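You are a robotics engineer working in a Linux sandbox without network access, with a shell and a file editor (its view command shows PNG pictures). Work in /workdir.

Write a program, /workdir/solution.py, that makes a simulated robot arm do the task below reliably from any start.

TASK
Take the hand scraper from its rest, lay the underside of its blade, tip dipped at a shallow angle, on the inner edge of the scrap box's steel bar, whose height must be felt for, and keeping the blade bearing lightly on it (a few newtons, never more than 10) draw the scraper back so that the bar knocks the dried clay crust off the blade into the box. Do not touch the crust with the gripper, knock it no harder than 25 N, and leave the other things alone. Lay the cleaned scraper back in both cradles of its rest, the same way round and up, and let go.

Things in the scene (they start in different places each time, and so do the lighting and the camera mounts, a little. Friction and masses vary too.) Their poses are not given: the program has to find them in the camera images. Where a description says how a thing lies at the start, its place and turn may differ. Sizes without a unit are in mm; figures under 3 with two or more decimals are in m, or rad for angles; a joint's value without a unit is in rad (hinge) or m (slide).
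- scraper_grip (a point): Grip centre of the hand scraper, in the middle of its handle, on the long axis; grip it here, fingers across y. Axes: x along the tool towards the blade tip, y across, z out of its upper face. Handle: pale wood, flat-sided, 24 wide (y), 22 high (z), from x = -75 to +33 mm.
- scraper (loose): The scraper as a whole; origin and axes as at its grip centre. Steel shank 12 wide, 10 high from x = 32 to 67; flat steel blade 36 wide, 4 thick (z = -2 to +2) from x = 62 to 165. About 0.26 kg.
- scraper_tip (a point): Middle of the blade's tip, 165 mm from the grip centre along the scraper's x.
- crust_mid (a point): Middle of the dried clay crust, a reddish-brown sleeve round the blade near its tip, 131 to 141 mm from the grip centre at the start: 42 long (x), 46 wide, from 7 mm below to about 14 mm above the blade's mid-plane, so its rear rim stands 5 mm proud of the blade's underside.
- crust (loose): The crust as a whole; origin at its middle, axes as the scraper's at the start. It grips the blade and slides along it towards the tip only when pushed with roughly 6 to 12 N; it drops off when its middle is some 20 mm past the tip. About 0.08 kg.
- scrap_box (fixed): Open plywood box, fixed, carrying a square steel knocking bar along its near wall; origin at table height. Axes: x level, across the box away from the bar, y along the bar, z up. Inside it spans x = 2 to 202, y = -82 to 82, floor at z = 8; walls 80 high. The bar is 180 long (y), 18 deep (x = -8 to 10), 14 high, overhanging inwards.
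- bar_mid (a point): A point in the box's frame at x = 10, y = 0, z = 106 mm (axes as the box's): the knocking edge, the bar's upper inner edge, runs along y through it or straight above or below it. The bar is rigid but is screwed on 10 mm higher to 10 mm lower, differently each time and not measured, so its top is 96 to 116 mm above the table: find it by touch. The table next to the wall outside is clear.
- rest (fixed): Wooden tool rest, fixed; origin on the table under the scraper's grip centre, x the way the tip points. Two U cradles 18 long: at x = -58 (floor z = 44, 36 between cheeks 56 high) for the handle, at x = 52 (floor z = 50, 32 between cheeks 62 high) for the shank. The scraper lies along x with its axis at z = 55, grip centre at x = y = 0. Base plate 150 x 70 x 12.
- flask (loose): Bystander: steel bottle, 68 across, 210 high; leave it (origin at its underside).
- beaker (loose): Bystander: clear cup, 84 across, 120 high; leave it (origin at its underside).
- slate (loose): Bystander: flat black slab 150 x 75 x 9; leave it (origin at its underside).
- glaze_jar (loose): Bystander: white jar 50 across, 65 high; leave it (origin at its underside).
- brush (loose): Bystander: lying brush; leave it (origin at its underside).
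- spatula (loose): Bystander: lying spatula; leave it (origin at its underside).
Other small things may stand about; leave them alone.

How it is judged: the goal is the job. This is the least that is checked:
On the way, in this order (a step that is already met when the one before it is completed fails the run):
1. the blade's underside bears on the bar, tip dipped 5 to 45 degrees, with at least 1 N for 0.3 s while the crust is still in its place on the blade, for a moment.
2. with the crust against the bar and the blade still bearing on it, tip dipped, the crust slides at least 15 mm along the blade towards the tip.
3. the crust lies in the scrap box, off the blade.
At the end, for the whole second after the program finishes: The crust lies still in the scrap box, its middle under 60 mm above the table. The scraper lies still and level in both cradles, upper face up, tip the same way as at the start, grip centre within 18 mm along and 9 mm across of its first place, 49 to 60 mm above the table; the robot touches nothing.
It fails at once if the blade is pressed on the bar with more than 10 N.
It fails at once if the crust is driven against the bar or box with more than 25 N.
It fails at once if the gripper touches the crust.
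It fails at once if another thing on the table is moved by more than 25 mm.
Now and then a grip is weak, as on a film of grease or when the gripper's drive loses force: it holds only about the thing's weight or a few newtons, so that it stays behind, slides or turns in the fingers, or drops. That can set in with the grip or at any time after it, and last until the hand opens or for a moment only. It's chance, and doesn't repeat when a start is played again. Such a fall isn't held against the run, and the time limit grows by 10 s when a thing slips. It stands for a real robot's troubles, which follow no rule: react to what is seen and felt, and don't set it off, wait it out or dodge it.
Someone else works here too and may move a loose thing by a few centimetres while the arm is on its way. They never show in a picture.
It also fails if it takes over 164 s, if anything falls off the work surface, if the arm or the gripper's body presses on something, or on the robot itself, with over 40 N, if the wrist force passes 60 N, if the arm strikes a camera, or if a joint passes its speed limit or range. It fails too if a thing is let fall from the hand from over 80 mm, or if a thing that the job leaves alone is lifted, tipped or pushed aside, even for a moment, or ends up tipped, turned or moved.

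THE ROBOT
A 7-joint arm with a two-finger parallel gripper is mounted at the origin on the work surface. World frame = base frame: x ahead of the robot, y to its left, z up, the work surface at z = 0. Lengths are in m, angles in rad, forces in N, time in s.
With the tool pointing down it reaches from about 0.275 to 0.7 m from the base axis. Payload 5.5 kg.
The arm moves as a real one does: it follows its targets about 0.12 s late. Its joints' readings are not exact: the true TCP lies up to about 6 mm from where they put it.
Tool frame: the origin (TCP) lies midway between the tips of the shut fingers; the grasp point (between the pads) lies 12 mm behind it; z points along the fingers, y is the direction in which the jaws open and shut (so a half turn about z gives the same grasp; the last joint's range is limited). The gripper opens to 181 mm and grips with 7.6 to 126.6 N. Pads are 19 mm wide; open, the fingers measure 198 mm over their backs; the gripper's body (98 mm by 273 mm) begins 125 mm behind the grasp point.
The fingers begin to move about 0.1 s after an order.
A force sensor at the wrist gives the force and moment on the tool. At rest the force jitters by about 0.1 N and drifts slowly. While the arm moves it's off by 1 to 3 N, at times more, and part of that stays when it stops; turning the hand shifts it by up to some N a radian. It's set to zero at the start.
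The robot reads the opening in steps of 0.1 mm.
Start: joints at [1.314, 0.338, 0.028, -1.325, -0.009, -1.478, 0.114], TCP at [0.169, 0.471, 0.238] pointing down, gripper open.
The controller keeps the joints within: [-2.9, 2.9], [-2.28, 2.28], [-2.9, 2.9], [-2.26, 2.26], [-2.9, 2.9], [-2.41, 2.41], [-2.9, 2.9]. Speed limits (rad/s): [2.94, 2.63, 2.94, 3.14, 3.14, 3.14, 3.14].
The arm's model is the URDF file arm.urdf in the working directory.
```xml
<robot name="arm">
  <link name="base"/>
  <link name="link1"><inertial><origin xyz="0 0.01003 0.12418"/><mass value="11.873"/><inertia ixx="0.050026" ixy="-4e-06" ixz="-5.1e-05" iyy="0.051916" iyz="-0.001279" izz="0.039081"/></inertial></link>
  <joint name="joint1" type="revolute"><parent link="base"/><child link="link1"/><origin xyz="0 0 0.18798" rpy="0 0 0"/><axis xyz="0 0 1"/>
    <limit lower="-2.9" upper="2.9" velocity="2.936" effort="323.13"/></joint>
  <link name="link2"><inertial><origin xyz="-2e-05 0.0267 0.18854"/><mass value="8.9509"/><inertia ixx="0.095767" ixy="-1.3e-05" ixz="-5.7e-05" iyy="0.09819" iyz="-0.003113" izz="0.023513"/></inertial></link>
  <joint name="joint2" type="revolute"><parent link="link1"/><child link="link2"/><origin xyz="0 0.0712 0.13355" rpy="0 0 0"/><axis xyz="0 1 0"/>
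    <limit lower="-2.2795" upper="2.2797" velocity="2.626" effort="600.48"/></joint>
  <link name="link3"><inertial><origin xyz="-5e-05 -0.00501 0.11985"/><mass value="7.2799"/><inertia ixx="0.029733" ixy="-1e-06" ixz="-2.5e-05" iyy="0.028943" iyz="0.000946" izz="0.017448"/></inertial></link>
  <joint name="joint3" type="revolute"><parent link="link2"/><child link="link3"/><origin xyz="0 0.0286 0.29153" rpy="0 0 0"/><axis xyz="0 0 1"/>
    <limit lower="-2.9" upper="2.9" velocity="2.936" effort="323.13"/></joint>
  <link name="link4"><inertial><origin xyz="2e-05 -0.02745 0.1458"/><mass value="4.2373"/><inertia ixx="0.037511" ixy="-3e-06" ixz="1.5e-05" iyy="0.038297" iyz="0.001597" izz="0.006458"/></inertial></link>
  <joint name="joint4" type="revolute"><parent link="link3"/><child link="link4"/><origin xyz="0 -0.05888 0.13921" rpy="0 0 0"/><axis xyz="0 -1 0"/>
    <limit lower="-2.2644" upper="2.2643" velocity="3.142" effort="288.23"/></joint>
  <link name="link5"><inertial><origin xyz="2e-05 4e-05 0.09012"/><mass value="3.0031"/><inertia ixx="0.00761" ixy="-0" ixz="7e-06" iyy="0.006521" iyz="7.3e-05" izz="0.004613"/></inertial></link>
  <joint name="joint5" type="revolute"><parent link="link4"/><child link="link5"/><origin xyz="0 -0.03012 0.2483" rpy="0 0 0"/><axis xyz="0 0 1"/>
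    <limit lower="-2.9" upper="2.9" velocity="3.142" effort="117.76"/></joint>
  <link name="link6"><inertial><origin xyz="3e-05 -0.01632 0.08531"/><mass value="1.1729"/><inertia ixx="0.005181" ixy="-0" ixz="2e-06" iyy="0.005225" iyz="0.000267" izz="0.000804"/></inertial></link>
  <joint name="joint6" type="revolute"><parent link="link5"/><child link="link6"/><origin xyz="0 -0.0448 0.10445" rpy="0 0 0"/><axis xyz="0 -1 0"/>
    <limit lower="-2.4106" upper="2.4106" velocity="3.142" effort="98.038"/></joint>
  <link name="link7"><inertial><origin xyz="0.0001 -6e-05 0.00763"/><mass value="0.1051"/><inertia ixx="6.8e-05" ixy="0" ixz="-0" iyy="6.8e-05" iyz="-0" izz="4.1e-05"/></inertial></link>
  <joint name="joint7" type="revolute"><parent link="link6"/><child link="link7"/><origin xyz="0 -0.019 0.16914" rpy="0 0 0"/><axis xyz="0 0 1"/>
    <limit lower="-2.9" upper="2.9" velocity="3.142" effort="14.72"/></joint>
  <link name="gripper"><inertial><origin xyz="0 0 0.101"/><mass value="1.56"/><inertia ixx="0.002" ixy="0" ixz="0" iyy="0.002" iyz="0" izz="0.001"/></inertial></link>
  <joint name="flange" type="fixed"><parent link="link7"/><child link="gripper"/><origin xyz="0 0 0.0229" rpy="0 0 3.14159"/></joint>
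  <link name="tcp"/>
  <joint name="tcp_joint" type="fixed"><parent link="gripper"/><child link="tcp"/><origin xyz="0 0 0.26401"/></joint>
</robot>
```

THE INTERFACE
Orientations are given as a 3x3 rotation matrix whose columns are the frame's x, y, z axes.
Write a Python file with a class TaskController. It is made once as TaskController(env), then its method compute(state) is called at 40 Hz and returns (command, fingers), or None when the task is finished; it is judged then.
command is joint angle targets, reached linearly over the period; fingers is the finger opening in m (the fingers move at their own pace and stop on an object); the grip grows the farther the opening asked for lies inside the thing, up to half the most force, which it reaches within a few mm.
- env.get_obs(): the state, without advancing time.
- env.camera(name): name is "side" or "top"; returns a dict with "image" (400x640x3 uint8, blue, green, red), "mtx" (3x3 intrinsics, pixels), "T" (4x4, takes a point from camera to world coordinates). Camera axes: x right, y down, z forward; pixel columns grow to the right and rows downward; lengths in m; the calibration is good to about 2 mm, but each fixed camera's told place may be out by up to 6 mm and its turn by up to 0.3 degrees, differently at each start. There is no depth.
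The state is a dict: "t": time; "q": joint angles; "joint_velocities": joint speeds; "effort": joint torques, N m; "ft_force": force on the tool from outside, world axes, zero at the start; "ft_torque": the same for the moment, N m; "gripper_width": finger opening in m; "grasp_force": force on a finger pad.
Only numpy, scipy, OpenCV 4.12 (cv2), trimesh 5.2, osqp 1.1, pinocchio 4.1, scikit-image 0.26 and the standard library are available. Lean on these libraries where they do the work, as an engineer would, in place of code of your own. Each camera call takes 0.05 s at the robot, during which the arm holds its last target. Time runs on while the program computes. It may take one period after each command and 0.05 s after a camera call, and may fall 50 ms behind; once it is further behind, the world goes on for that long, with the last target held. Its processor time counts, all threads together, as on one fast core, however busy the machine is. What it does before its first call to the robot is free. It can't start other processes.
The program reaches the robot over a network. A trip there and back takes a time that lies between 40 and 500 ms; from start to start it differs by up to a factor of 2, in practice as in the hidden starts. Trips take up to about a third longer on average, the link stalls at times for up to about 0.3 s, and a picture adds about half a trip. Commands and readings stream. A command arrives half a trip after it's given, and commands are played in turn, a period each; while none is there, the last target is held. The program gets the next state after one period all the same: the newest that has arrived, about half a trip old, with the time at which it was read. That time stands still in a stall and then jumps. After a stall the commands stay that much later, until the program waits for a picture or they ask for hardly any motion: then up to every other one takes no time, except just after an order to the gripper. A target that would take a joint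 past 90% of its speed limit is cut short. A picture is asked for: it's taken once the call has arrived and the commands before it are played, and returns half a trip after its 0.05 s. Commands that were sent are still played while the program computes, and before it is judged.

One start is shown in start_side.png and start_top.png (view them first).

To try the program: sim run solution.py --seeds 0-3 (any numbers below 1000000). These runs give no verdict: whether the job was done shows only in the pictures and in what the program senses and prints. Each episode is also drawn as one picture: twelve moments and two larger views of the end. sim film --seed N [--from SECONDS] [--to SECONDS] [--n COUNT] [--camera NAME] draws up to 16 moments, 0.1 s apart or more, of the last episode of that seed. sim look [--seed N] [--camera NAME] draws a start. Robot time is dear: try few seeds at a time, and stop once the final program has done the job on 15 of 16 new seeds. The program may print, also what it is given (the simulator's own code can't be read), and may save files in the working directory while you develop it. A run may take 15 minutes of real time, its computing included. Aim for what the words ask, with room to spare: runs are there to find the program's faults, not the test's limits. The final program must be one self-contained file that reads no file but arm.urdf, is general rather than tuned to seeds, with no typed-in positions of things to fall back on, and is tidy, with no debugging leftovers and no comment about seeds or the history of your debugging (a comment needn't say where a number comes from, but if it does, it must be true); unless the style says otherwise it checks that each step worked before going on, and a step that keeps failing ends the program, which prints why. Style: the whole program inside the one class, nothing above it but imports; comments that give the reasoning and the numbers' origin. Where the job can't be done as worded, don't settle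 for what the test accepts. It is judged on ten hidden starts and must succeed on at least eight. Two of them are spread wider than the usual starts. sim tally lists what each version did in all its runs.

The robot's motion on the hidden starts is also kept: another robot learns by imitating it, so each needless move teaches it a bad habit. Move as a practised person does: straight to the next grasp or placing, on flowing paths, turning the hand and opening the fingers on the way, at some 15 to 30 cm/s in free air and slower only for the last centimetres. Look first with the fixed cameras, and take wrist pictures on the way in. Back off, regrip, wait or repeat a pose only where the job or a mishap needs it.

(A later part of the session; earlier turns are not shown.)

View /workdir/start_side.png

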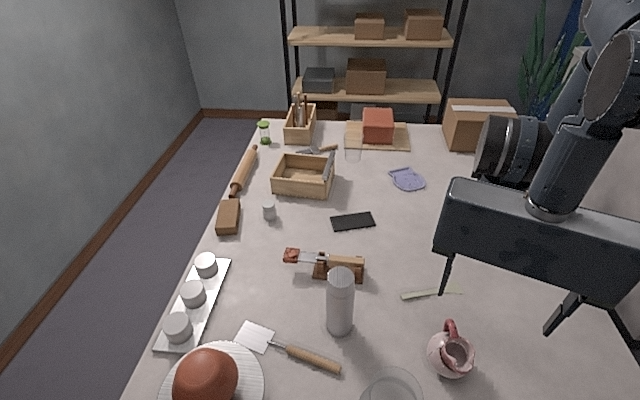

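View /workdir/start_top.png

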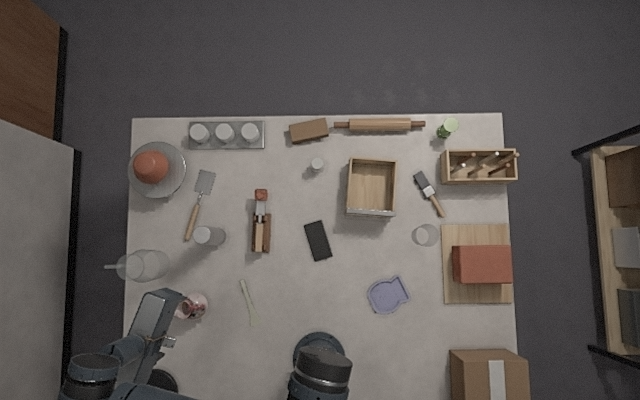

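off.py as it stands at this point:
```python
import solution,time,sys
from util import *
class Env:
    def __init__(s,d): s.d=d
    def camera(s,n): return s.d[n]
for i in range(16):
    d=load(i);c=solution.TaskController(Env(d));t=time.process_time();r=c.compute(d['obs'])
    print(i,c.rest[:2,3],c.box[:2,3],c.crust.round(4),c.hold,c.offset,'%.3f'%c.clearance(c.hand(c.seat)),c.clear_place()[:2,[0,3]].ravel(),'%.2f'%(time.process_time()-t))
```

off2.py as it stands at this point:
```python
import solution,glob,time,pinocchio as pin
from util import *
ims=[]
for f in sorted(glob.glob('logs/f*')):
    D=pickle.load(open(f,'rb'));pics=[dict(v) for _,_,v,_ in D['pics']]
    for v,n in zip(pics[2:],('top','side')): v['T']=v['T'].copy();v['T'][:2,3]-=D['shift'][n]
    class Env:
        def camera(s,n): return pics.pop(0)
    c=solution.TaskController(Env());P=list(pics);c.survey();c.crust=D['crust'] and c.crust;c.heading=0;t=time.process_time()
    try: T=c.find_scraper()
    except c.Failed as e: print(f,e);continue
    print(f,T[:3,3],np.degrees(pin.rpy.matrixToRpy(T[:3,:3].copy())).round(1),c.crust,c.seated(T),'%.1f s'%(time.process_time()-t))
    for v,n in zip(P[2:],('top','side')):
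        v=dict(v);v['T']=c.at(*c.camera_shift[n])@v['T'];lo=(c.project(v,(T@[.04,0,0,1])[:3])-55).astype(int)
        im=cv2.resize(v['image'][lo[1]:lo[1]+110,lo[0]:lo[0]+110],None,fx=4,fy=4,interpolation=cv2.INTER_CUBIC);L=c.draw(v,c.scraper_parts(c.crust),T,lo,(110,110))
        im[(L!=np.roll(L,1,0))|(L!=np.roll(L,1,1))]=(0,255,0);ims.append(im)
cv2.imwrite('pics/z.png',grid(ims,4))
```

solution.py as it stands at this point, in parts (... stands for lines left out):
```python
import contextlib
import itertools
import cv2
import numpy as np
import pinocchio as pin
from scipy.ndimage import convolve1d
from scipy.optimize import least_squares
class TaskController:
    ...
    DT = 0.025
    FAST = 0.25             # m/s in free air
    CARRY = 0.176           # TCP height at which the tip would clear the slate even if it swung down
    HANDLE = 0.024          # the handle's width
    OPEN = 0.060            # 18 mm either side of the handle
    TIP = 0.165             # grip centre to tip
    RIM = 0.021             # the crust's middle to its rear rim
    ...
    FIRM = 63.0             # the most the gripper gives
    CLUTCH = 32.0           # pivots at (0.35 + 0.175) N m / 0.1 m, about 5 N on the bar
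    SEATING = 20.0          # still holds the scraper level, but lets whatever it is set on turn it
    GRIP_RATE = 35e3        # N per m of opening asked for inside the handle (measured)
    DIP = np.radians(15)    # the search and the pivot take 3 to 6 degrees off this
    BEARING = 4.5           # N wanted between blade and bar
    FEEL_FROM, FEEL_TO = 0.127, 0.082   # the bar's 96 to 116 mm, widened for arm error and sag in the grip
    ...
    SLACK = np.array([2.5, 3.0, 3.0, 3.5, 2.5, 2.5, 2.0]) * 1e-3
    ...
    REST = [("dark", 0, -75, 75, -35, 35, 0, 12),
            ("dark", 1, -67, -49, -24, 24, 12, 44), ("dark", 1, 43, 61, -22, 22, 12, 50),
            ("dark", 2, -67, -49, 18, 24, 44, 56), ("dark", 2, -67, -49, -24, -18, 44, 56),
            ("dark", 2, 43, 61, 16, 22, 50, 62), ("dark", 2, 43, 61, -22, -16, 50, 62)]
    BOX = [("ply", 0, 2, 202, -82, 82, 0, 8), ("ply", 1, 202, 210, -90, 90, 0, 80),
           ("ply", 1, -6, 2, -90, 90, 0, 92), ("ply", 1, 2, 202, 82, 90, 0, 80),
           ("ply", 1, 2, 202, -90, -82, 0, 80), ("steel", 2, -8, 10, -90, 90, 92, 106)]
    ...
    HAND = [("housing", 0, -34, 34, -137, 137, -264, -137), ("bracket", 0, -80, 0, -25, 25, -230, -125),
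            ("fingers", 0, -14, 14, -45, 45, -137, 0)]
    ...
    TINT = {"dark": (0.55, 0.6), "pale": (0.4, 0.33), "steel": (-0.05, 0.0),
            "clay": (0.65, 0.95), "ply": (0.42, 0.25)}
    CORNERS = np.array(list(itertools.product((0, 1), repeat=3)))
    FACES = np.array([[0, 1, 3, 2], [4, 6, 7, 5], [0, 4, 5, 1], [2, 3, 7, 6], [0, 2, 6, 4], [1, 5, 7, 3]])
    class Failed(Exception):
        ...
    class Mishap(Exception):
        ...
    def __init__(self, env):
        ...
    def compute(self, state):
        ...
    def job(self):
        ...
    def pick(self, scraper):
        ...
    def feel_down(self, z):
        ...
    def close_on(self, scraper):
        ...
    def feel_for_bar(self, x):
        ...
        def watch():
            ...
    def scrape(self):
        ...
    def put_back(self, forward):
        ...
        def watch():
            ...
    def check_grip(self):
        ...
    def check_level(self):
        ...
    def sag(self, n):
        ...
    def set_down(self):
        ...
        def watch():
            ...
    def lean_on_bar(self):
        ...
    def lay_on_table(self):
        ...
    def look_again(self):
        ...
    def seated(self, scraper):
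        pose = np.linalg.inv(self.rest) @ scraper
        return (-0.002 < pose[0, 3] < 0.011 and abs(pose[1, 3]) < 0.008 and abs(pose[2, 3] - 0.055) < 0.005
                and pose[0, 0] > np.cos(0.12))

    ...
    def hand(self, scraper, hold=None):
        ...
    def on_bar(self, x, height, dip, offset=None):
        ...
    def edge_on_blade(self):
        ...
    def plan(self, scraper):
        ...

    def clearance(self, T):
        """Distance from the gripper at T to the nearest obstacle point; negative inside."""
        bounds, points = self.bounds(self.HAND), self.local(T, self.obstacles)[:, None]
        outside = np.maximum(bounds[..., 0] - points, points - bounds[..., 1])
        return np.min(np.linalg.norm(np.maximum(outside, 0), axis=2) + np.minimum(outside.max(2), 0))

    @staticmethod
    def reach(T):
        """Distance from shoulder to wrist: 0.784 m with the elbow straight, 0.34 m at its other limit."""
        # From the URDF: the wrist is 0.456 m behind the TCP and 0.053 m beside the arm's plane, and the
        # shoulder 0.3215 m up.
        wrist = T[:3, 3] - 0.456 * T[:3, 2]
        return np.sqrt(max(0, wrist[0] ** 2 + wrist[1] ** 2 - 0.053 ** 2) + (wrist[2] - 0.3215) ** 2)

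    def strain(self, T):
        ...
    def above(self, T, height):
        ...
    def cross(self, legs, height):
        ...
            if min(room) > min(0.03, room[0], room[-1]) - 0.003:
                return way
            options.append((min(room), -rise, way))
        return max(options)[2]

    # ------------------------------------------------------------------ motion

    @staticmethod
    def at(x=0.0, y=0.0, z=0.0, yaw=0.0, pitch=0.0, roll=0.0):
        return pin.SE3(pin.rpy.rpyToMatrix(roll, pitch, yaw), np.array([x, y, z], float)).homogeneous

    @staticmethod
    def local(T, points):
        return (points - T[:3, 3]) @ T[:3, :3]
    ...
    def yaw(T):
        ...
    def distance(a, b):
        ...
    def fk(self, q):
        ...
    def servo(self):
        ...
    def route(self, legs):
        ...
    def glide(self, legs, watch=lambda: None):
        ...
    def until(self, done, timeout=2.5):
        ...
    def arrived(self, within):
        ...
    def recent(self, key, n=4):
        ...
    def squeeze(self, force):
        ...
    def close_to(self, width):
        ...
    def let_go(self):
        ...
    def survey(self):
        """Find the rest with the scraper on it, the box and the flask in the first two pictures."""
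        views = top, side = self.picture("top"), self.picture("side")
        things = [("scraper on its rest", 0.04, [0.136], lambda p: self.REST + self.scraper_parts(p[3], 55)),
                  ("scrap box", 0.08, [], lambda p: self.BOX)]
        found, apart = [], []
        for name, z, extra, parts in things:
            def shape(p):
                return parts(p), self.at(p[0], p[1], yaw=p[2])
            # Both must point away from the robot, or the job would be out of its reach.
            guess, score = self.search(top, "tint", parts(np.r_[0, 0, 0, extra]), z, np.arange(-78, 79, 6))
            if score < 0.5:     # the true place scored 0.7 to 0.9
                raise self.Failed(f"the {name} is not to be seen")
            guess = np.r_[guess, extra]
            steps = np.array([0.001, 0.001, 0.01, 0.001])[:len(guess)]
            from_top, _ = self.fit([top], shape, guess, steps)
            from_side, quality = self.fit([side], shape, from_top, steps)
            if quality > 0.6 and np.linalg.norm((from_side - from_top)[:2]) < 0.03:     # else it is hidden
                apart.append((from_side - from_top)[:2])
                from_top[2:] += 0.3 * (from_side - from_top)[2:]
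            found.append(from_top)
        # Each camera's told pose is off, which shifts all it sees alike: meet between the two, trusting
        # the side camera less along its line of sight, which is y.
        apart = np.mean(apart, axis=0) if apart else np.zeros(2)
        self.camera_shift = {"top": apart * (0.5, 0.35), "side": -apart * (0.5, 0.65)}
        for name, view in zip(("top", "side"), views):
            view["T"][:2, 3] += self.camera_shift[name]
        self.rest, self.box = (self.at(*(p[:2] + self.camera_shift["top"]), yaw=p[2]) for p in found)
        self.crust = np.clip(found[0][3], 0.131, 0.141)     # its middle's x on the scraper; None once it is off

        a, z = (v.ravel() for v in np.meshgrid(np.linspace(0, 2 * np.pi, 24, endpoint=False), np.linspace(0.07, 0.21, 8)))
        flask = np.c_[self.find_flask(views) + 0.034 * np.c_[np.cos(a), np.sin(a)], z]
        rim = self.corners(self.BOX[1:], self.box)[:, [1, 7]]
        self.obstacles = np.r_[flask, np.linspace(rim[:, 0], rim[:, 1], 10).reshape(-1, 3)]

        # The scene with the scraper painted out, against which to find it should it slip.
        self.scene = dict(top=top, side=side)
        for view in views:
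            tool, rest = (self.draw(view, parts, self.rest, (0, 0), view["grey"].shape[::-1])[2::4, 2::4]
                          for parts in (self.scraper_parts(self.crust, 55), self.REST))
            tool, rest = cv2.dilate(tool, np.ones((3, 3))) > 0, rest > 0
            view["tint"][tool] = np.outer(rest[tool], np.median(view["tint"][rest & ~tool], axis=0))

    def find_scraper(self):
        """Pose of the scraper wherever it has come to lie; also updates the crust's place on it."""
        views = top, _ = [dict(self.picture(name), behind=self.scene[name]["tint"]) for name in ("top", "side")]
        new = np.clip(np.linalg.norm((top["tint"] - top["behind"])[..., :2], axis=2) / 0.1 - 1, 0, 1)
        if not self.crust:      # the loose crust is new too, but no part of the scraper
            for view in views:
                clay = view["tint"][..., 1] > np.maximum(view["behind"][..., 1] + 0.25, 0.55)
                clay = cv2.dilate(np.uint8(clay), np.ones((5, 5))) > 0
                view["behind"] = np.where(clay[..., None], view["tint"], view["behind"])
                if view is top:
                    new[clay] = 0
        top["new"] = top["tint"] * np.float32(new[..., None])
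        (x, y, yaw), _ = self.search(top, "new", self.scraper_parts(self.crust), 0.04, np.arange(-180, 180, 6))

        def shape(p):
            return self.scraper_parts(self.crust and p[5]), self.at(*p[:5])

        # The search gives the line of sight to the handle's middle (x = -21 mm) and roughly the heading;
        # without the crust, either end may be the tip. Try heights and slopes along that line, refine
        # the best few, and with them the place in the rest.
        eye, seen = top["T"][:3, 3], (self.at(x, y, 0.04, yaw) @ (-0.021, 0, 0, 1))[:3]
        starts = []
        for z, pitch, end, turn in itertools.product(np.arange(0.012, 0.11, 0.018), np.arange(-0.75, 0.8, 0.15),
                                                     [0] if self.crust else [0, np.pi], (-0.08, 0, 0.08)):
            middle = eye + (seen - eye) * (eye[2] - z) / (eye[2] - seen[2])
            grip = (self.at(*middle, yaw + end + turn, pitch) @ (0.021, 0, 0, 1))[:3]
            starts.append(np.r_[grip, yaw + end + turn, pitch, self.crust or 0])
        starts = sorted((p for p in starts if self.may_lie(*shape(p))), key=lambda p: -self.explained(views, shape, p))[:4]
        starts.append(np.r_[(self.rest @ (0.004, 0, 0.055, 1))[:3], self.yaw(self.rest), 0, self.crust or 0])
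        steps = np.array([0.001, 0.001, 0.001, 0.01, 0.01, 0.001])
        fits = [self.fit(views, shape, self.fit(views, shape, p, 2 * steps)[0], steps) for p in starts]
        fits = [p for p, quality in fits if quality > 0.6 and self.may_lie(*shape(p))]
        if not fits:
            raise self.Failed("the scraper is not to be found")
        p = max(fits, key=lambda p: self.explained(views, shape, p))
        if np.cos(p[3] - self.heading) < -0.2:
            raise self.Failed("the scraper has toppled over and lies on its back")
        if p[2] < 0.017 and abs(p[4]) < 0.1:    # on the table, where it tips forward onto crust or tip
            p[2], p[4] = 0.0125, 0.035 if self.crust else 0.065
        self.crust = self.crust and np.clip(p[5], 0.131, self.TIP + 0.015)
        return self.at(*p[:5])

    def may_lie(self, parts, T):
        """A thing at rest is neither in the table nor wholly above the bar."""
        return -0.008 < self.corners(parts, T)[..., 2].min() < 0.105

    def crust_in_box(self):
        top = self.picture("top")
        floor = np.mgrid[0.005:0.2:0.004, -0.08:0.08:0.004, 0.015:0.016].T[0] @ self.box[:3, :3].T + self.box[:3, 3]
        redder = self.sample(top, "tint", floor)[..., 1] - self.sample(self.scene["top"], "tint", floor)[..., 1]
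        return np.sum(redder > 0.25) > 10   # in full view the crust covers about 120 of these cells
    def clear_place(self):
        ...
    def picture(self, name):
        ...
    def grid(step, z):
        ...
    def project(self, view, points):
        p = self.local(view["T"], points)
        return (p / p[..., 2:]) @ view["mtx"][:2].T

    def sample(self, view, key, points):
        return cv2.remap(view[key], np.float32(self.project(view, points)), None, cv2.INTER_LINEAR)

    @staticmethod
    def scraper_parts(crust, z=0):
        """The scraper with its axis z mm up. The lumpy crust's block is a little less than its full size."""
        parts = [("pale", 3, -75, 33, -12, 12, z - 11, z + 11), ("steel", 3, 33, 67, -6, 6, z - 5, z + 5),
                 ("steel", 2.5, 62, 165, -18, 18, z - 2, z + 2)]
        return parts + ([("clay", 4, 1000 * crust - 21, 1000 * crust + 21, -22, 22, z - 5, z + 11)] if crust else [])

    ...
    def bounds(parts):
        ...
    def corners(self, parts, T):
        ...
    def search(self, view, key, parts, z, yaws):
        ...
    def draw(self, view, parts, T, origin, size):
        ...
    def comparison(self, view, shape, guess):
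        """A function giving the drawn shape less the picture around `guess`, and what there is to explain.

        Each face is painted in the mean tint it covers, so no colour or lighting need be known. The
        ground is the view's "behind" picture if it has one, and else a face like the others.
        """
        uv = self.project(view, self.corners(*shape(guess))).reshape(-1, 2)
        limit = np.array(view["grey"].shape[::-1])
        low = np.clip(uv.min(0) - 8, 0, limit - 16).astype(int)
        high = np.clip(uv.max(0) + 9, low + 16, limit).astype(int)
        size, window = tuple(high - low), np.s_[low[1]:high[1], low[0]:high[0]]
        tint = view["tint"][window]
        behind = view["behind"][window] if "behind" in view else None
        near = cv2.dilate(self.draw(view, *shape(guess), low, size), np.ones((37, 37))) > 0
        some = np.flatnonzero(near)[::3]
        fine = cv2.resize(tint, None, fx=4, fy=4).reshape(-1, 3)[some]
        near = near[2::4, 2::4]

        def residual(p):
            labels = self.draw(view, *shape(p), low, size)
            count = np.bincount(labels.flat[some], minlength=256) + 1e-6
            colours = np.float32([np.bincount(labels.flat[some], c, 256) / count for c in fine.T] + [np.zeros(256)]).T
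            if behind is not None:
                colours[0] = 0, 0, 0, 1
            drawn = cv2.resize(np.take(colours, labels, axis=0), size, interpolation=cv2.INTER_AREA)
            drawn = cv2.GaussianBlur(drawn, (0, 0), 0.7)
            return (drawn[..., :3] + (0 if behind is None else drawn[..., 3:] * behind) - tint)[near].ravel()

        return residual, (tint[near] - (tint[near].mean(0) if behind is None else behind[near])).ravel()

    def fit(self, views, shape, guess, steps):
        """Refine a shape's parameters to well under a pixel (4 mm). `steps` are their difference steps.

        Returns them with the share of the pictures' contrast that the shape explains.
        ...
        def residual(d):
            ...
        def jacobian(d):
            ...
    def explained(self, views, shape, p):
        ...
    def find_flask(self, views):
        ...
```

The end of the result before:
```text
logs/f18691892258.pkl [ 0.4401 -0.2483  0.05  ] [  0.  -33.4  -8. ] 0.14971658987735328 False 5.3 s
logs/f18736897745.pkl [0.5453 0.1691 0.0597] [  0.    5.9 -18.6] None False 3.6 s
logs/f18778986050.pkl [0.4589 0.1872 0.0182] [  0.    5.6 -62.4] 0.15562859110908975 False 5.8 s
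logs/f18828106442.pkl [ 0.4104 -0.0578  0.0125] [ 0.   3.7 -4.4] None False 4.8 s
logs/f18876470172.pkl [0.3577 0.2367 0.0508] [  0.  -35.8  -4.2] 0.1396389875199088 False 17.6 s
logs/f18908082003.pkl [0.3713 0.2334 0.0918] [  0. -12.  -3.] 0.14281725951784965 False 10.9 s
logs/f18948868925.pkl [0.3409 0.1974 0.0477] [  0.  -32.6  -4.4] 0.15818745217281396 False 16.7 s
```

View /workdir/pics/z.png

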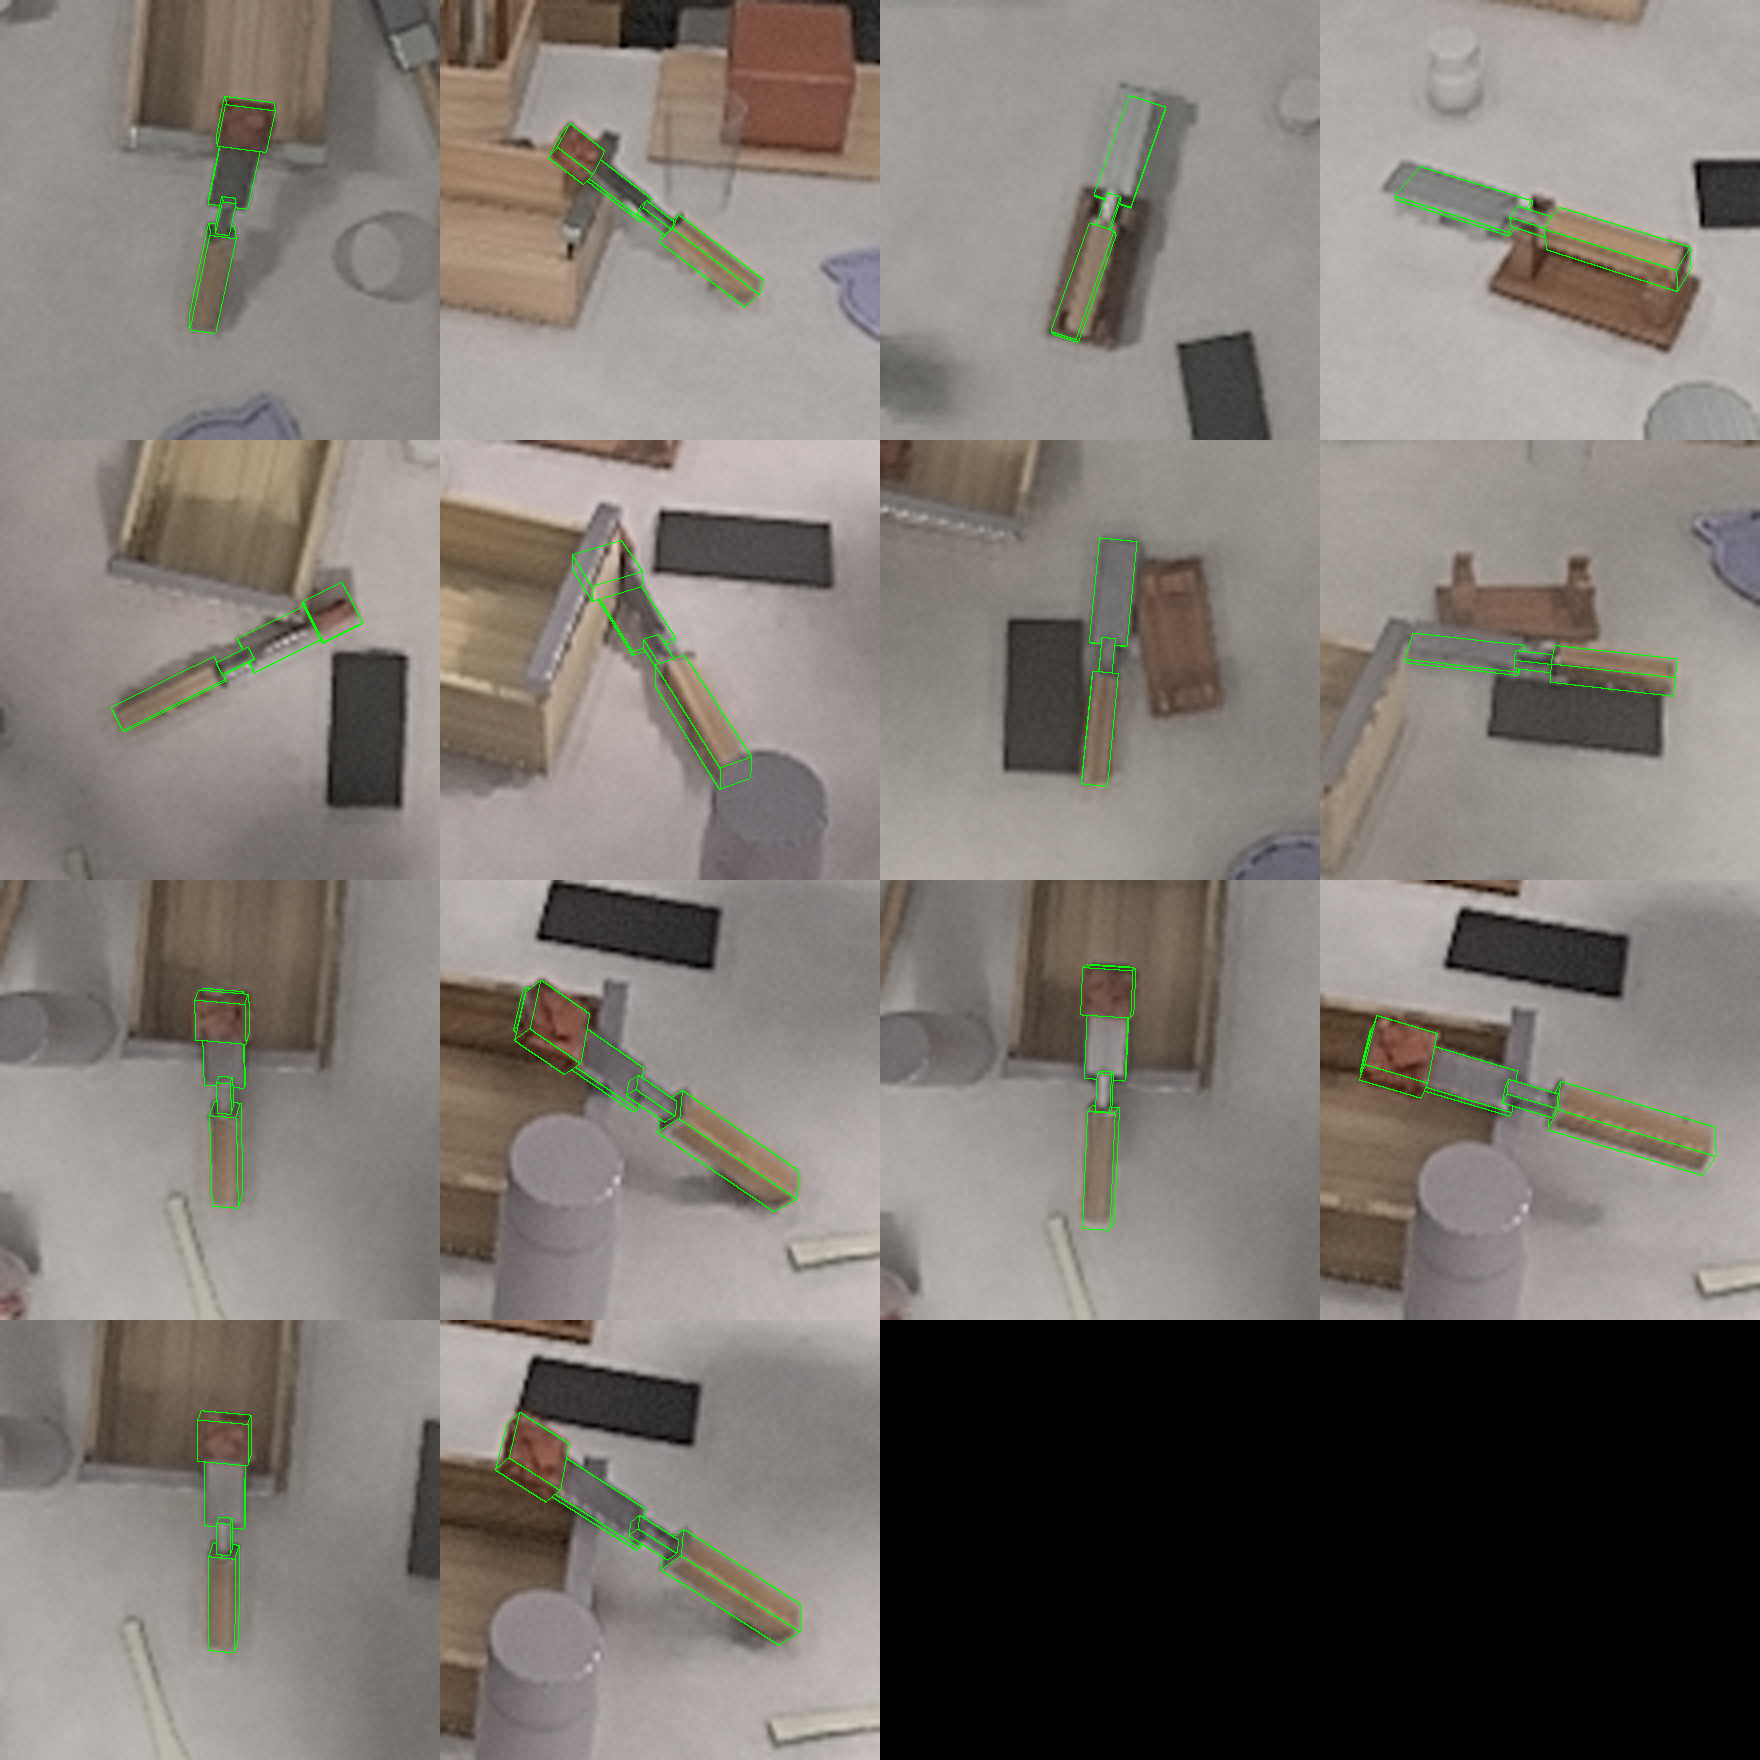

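```bash
cd /workdir; cat > ed.py <<'E'
s=open('solution.py').read()
def rep(a,b):
    global s
    assert s.count(a)>=1,a
    s=s.replace(a,b)
def between(a,b,new):
    global s
    i=s.index(a);j=s.index(b,i);s=s[:i]+new+s[j:]
def save(): open('solution.py','w').write(s)
E
python - <<'E'
from ed import *
between("        near = cv2.dilate(self.draw(view, *shape(guess)","        return residual, (tint",'''        near = cv2.dilate(self.draw(view, *shape(guess), low, size)[2::4, 2::4], np.ones((9, 9))) > 0
        some = np.flatnonzero(near.repeat(4, 0).repeat(4, 1))[::5]
        fine = cv2.resize(tint, None, fx=4, fy=4).reshape(-1, 3)[some].T.astype(float)

        def residual(p):
            labels = self.draw(view, *shape(p), low, size)
            seen = labels.ravel()[some].astype(int)
            count = np.bincount(seen, minlength=256) + 1e-6
            # The fourth channel is the share of each pixel that shows what is behind.
            colours = np.float32(np.dstack([np.bincount(seen, c, 256) / count for c in fine] + [np.zeros(256)]))
            if behind is not None:
                colours[0, 0] = 0, 0, 0, 1
            drawn = cv2.resize(cv2.LUT(cv2.merge([labels] * 4), colours), size, interpolation=cv2.INTER_AREA)
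            drawn = cv2.GaussianBlur(drawn, (0, 0), 0.7)[near]
            return (drawn[:, :3] + (0 if behind is None else drawn[:, 3:] * behind[near]) - tint[near]).ravel()

''')
between("        starts = []\n        for z, pitch","        if np.cos(p[3]",'''        starts = []
        for z, pitch, end in itertools.product(np.arange(0.012, 0.11, 0.018), np.arange(-0.75, 0.8, 0.15),
                                               [0] if self.crust else [0, np.pi]):
            middle = eye + (seen - eye) * (eye[2] - z) / (eye[2] - seen[2])
            grip = (self.at(*middle, yaw + end, pitch) @ (0.021, 0, 0, 1))[:3]
            starts.append(np.r_[grip, yaw + end, pitch, self.crust or 0])
        starts = sorted((p for p in starts if self.may_lie(*shape(p))), key=lambda p: -self.explained(views, shape, p))
        in_rest = np.r_[(self.rest @ (0.004, 0, 0.055, 1))[:3], self.yaw(self.rest), 0, self.crust or 0]
        steps = np.array([0.001, 0.001, 0.001, 0.01, 0.01, 0.001])
        fits = [self.fit(views, shape, p, 2 * steps)[0] for p in starts[:3] + [in_rest]]
        p, quality = self.fit(views, shape, max(fits, key=lambda p: self.explained(views, shape, p)), steps)
        if quality < 0.6 or not self.may_lie(*shape(p)):    # true fits explained 0.8 and more
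            raise self.Failed("the scraper is not to be found")
        self.crust = self.crust and np.clip(p[5], 0.131, self.TIP + 0.015)
        if np.linalg.norm(p[:3] - in_rest[:3]) < 0.016 and np.cos(p[3] - in_rest[3]) * np.cos(p[4]) > np.cos(0.2):
            return self.find_in_rest(top)
''')
rep('''        self.crust = self.crust and np.clip(p[5], 0.131, self.TIP + 0.015)
        return self.at(*p[:5])
''','''        return self.at(*p[:5])

    def find_in_rest(self, top):
        """The scraper's pose in its rest. Fitting both together cancels the camera's errors."""
        def shape(p):
            return self.REST + self.scraper_parts(self.crust, (p[3], p[4], 0.055)), self.at(p[0], p[1], yaw=p[2])

        p, _ = self.fit([dict(top, behind=None)], shape, np.r_[self.rest[:2, 3], self.yaw(self.rest), 0.004, 0],
                        np.array([0.001, 0.001, 0.01, 0.001, 0.001]))
        return self.rest @ self.at(p[3], p[4], 0.055)
''')
rep('behind = view["behind"][window] if "behind" in view else None','behind = None if view.get("behind") is None else view["behind"][window]')
between("    def scraper_parts","    @staticmethod\n    def bounds",'''    def scraper_parts(crust, origin=(0, 0, 0)):
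        """The scraper with its grip centre at `origin`. The lumpy crust's block is less than its full size."""
        parts = [("pale", 3, -75, 33, -12, 12, -11, 11), ("steel", 3, 33, 67, -6, 6, -5, 5),
                 ("steel", 2.5, 62, 165, -18, 18, -2, 2)]
        if crust:
            parts.append(("clay", 4, 1000 * crust - 21, 1000 * crust + 21, -22, 22, -5, 11))
        return [(*p[:2], *(p[2:] + 1000 * np.repeat(origin, 2))) for p in parts]

''')
rep("scraper_parts(p[3], 55)","scraper_parts(p[3], (0, 0, 0.055))");rep("scraper_parts(self.crust, 55)","scraper_parts(self.crust, (0, 0, 0.055))")
between("        pose = np.linalg.inv(self.rest) @ scraper","    # ---",'''        """Whether it lies between the cheeks, with the blade's shoulder and the handle clear of the front cradle."""
        x, y, z = self.local(self.rest, scraper[:3, 3])
        return -0.002 < x < 0.011 and abs(y) < 0.007 and abs(z - 0.055) < 0.002 and scraper[:3, 0] @ self.rest[:3, 0] > 0.999

''')
save()
E
sed -i "s/c.seated(T),/c.seated(T),c.local(c.rest,T[:3,3]),/" off2.py; python off2.py; python off.py
```

```text
logs/f18691892258.pkl [ 0.4401 -0.2486  0.0496] [  0.  -33.5  -7.9] 0.14995078886851343 False [ 0.0017 -0.4285  0.0496] 1.9 s
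logs/f18736897745.pkl [0.5487 0.1641 0.055 ] [  0.    0.  -14.1] None True [ 0.0066 -0.0018  0.055 ] 2.2 s
logs/f18778986050.pkl [0.4589 0.1866 0.0195] [  0.    3.6 -62.3] 0.15472291979423317 False [-0.1365  0.2975  0.0195] 2.8 s
logs/f18828106442.pkl [ 0.4105 -0.0578  0.0125] [ 0.   3.7 -4.3] None False [-0.0565  0.0825  0.0125] 2.5 s
logs/f18876470172.pkl [0.3579 0.2365 0.0503] [  0.  -35.9  -4.2] 0.13975515086824575 False [-0.1768  0.3512  0.0503] 6.0 s
logs/f18908082003.pkl [0.3718 0.2335 0.0916] [  0.  -12.   -3.1] 0.14262336356246189 False [-0.1627  0.3492  0.0916] 5.3 s
logs/f18948868925.pkl [0.341  0.1977 0.0475] [  0.  -32.6  -4.6] 0.15803198786354555 False [-0.1906  0.3112  0.0475] 9.4 s
0 [ 0.4583 -0.092 ] [0.4994 0.2777] 0.1384 [0.    0.    0.014] 0 0.161 [ 1.     0.405  0.    -0.22 ] 2.35
1 [0.465  0.3112] [ 0.5883 -0.2697] 0.1319 [0.008  0.1396 0.014 ] 0.02 0.024 [ 0.7071  0.505  -0.7071  0.08  ] 2.49
2 [ 0.455 -0.293] [0.5334 0.2849] 0.1349 [0.    0.    0.014] -0.02 0.362 [ 1.     0.445  0.    -0.055] 2.45
3 [0.4989 0.1753] [ 0.554  -0.2568] 0.1396 [0.     0.2094 0.014 ] 0.02 0.024 [ 0.9659  0.425   0.2588 -0.15  ] 2.09
4 [ 0.5483 -0.1283] [0.5471 0.1635] 0.1395 [0.    0.    0.014] 0 0.098 [0.7071 0.39   0.7071 0.18  ] 2.27
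5 [0.4538 0.3237] [ 0.5864 -0.2389] 0.1397 [0.015  0.1396 0.014 ] 0.04 0.007 [ 1.     0.445  0.    -0.055] 2.91
6 [ 0.5073 -0.1271] [0.4347 0.2354] 0.1397 [0.    0.    0.014] 0 0.164 [ 0.866  0.375 -0.5   -0.195] 2.47
7 [0.5813 0.1162] [ 0.4806 -0.2632] 0.1359 [0.    0.    0.014] 0 0.181 [ 1.     0.375  0.    -0.115] 2.06
8 [ 0.4518 -0.2333] [0.5448 0.2565] 0.1399 [0.    0.    0.014] 0 0.280 [ 1.     0.445  0.    -0.08 ] 2.98
9 [0.51   0.2462] [ 0.4374 -0.2556] 0.1405 [0.015  0.3491 0.014 ] 0 0.017 [ 0.866  0.475 -0.5    0.075] 2.84
10 [ 0.4804 -0.1293] [0.5921 0.1104] 0.1395 [0.    0.    0.014] 0 0.106 [0.7071 0.44   0.7071 0.145 ] 1.99
11 [ 0.4283 -0.0572] [0.5745 0.0917] 0.1321 [0.    0.    0.014] 0 0.098 [ 1.     0.425  0.    -0.17 ] 2.34
12 [0.4863 0.163 ] [ 0.5857 -0.1026] 0.1351 [0.    0.    0.014] 0 0.100 [ 0.7071  0.415  -0.7071 -0.13  ] 2.28
13 [0.5427 0.1674] [ 0.5448 -0.2576] 0.1392 [0.    0.    0.014] 0 0.120 [ 1.     0.445  0.    -0.065] 2.34
14 [0.4609 0.1291] [ 0.6133 -0.1205] 0.1349 [0.    0.    0.014] 0 0.124 [ 0.7071  0.43   -0.7071 -0.14  ] 2.15
15 [ 0.4989 -0.1327] [0.55  0.152] 0.131 [0.    0.    0.014] 0 0.096 [ 1.     0.405  0.    -0.23 ] 2.31
```

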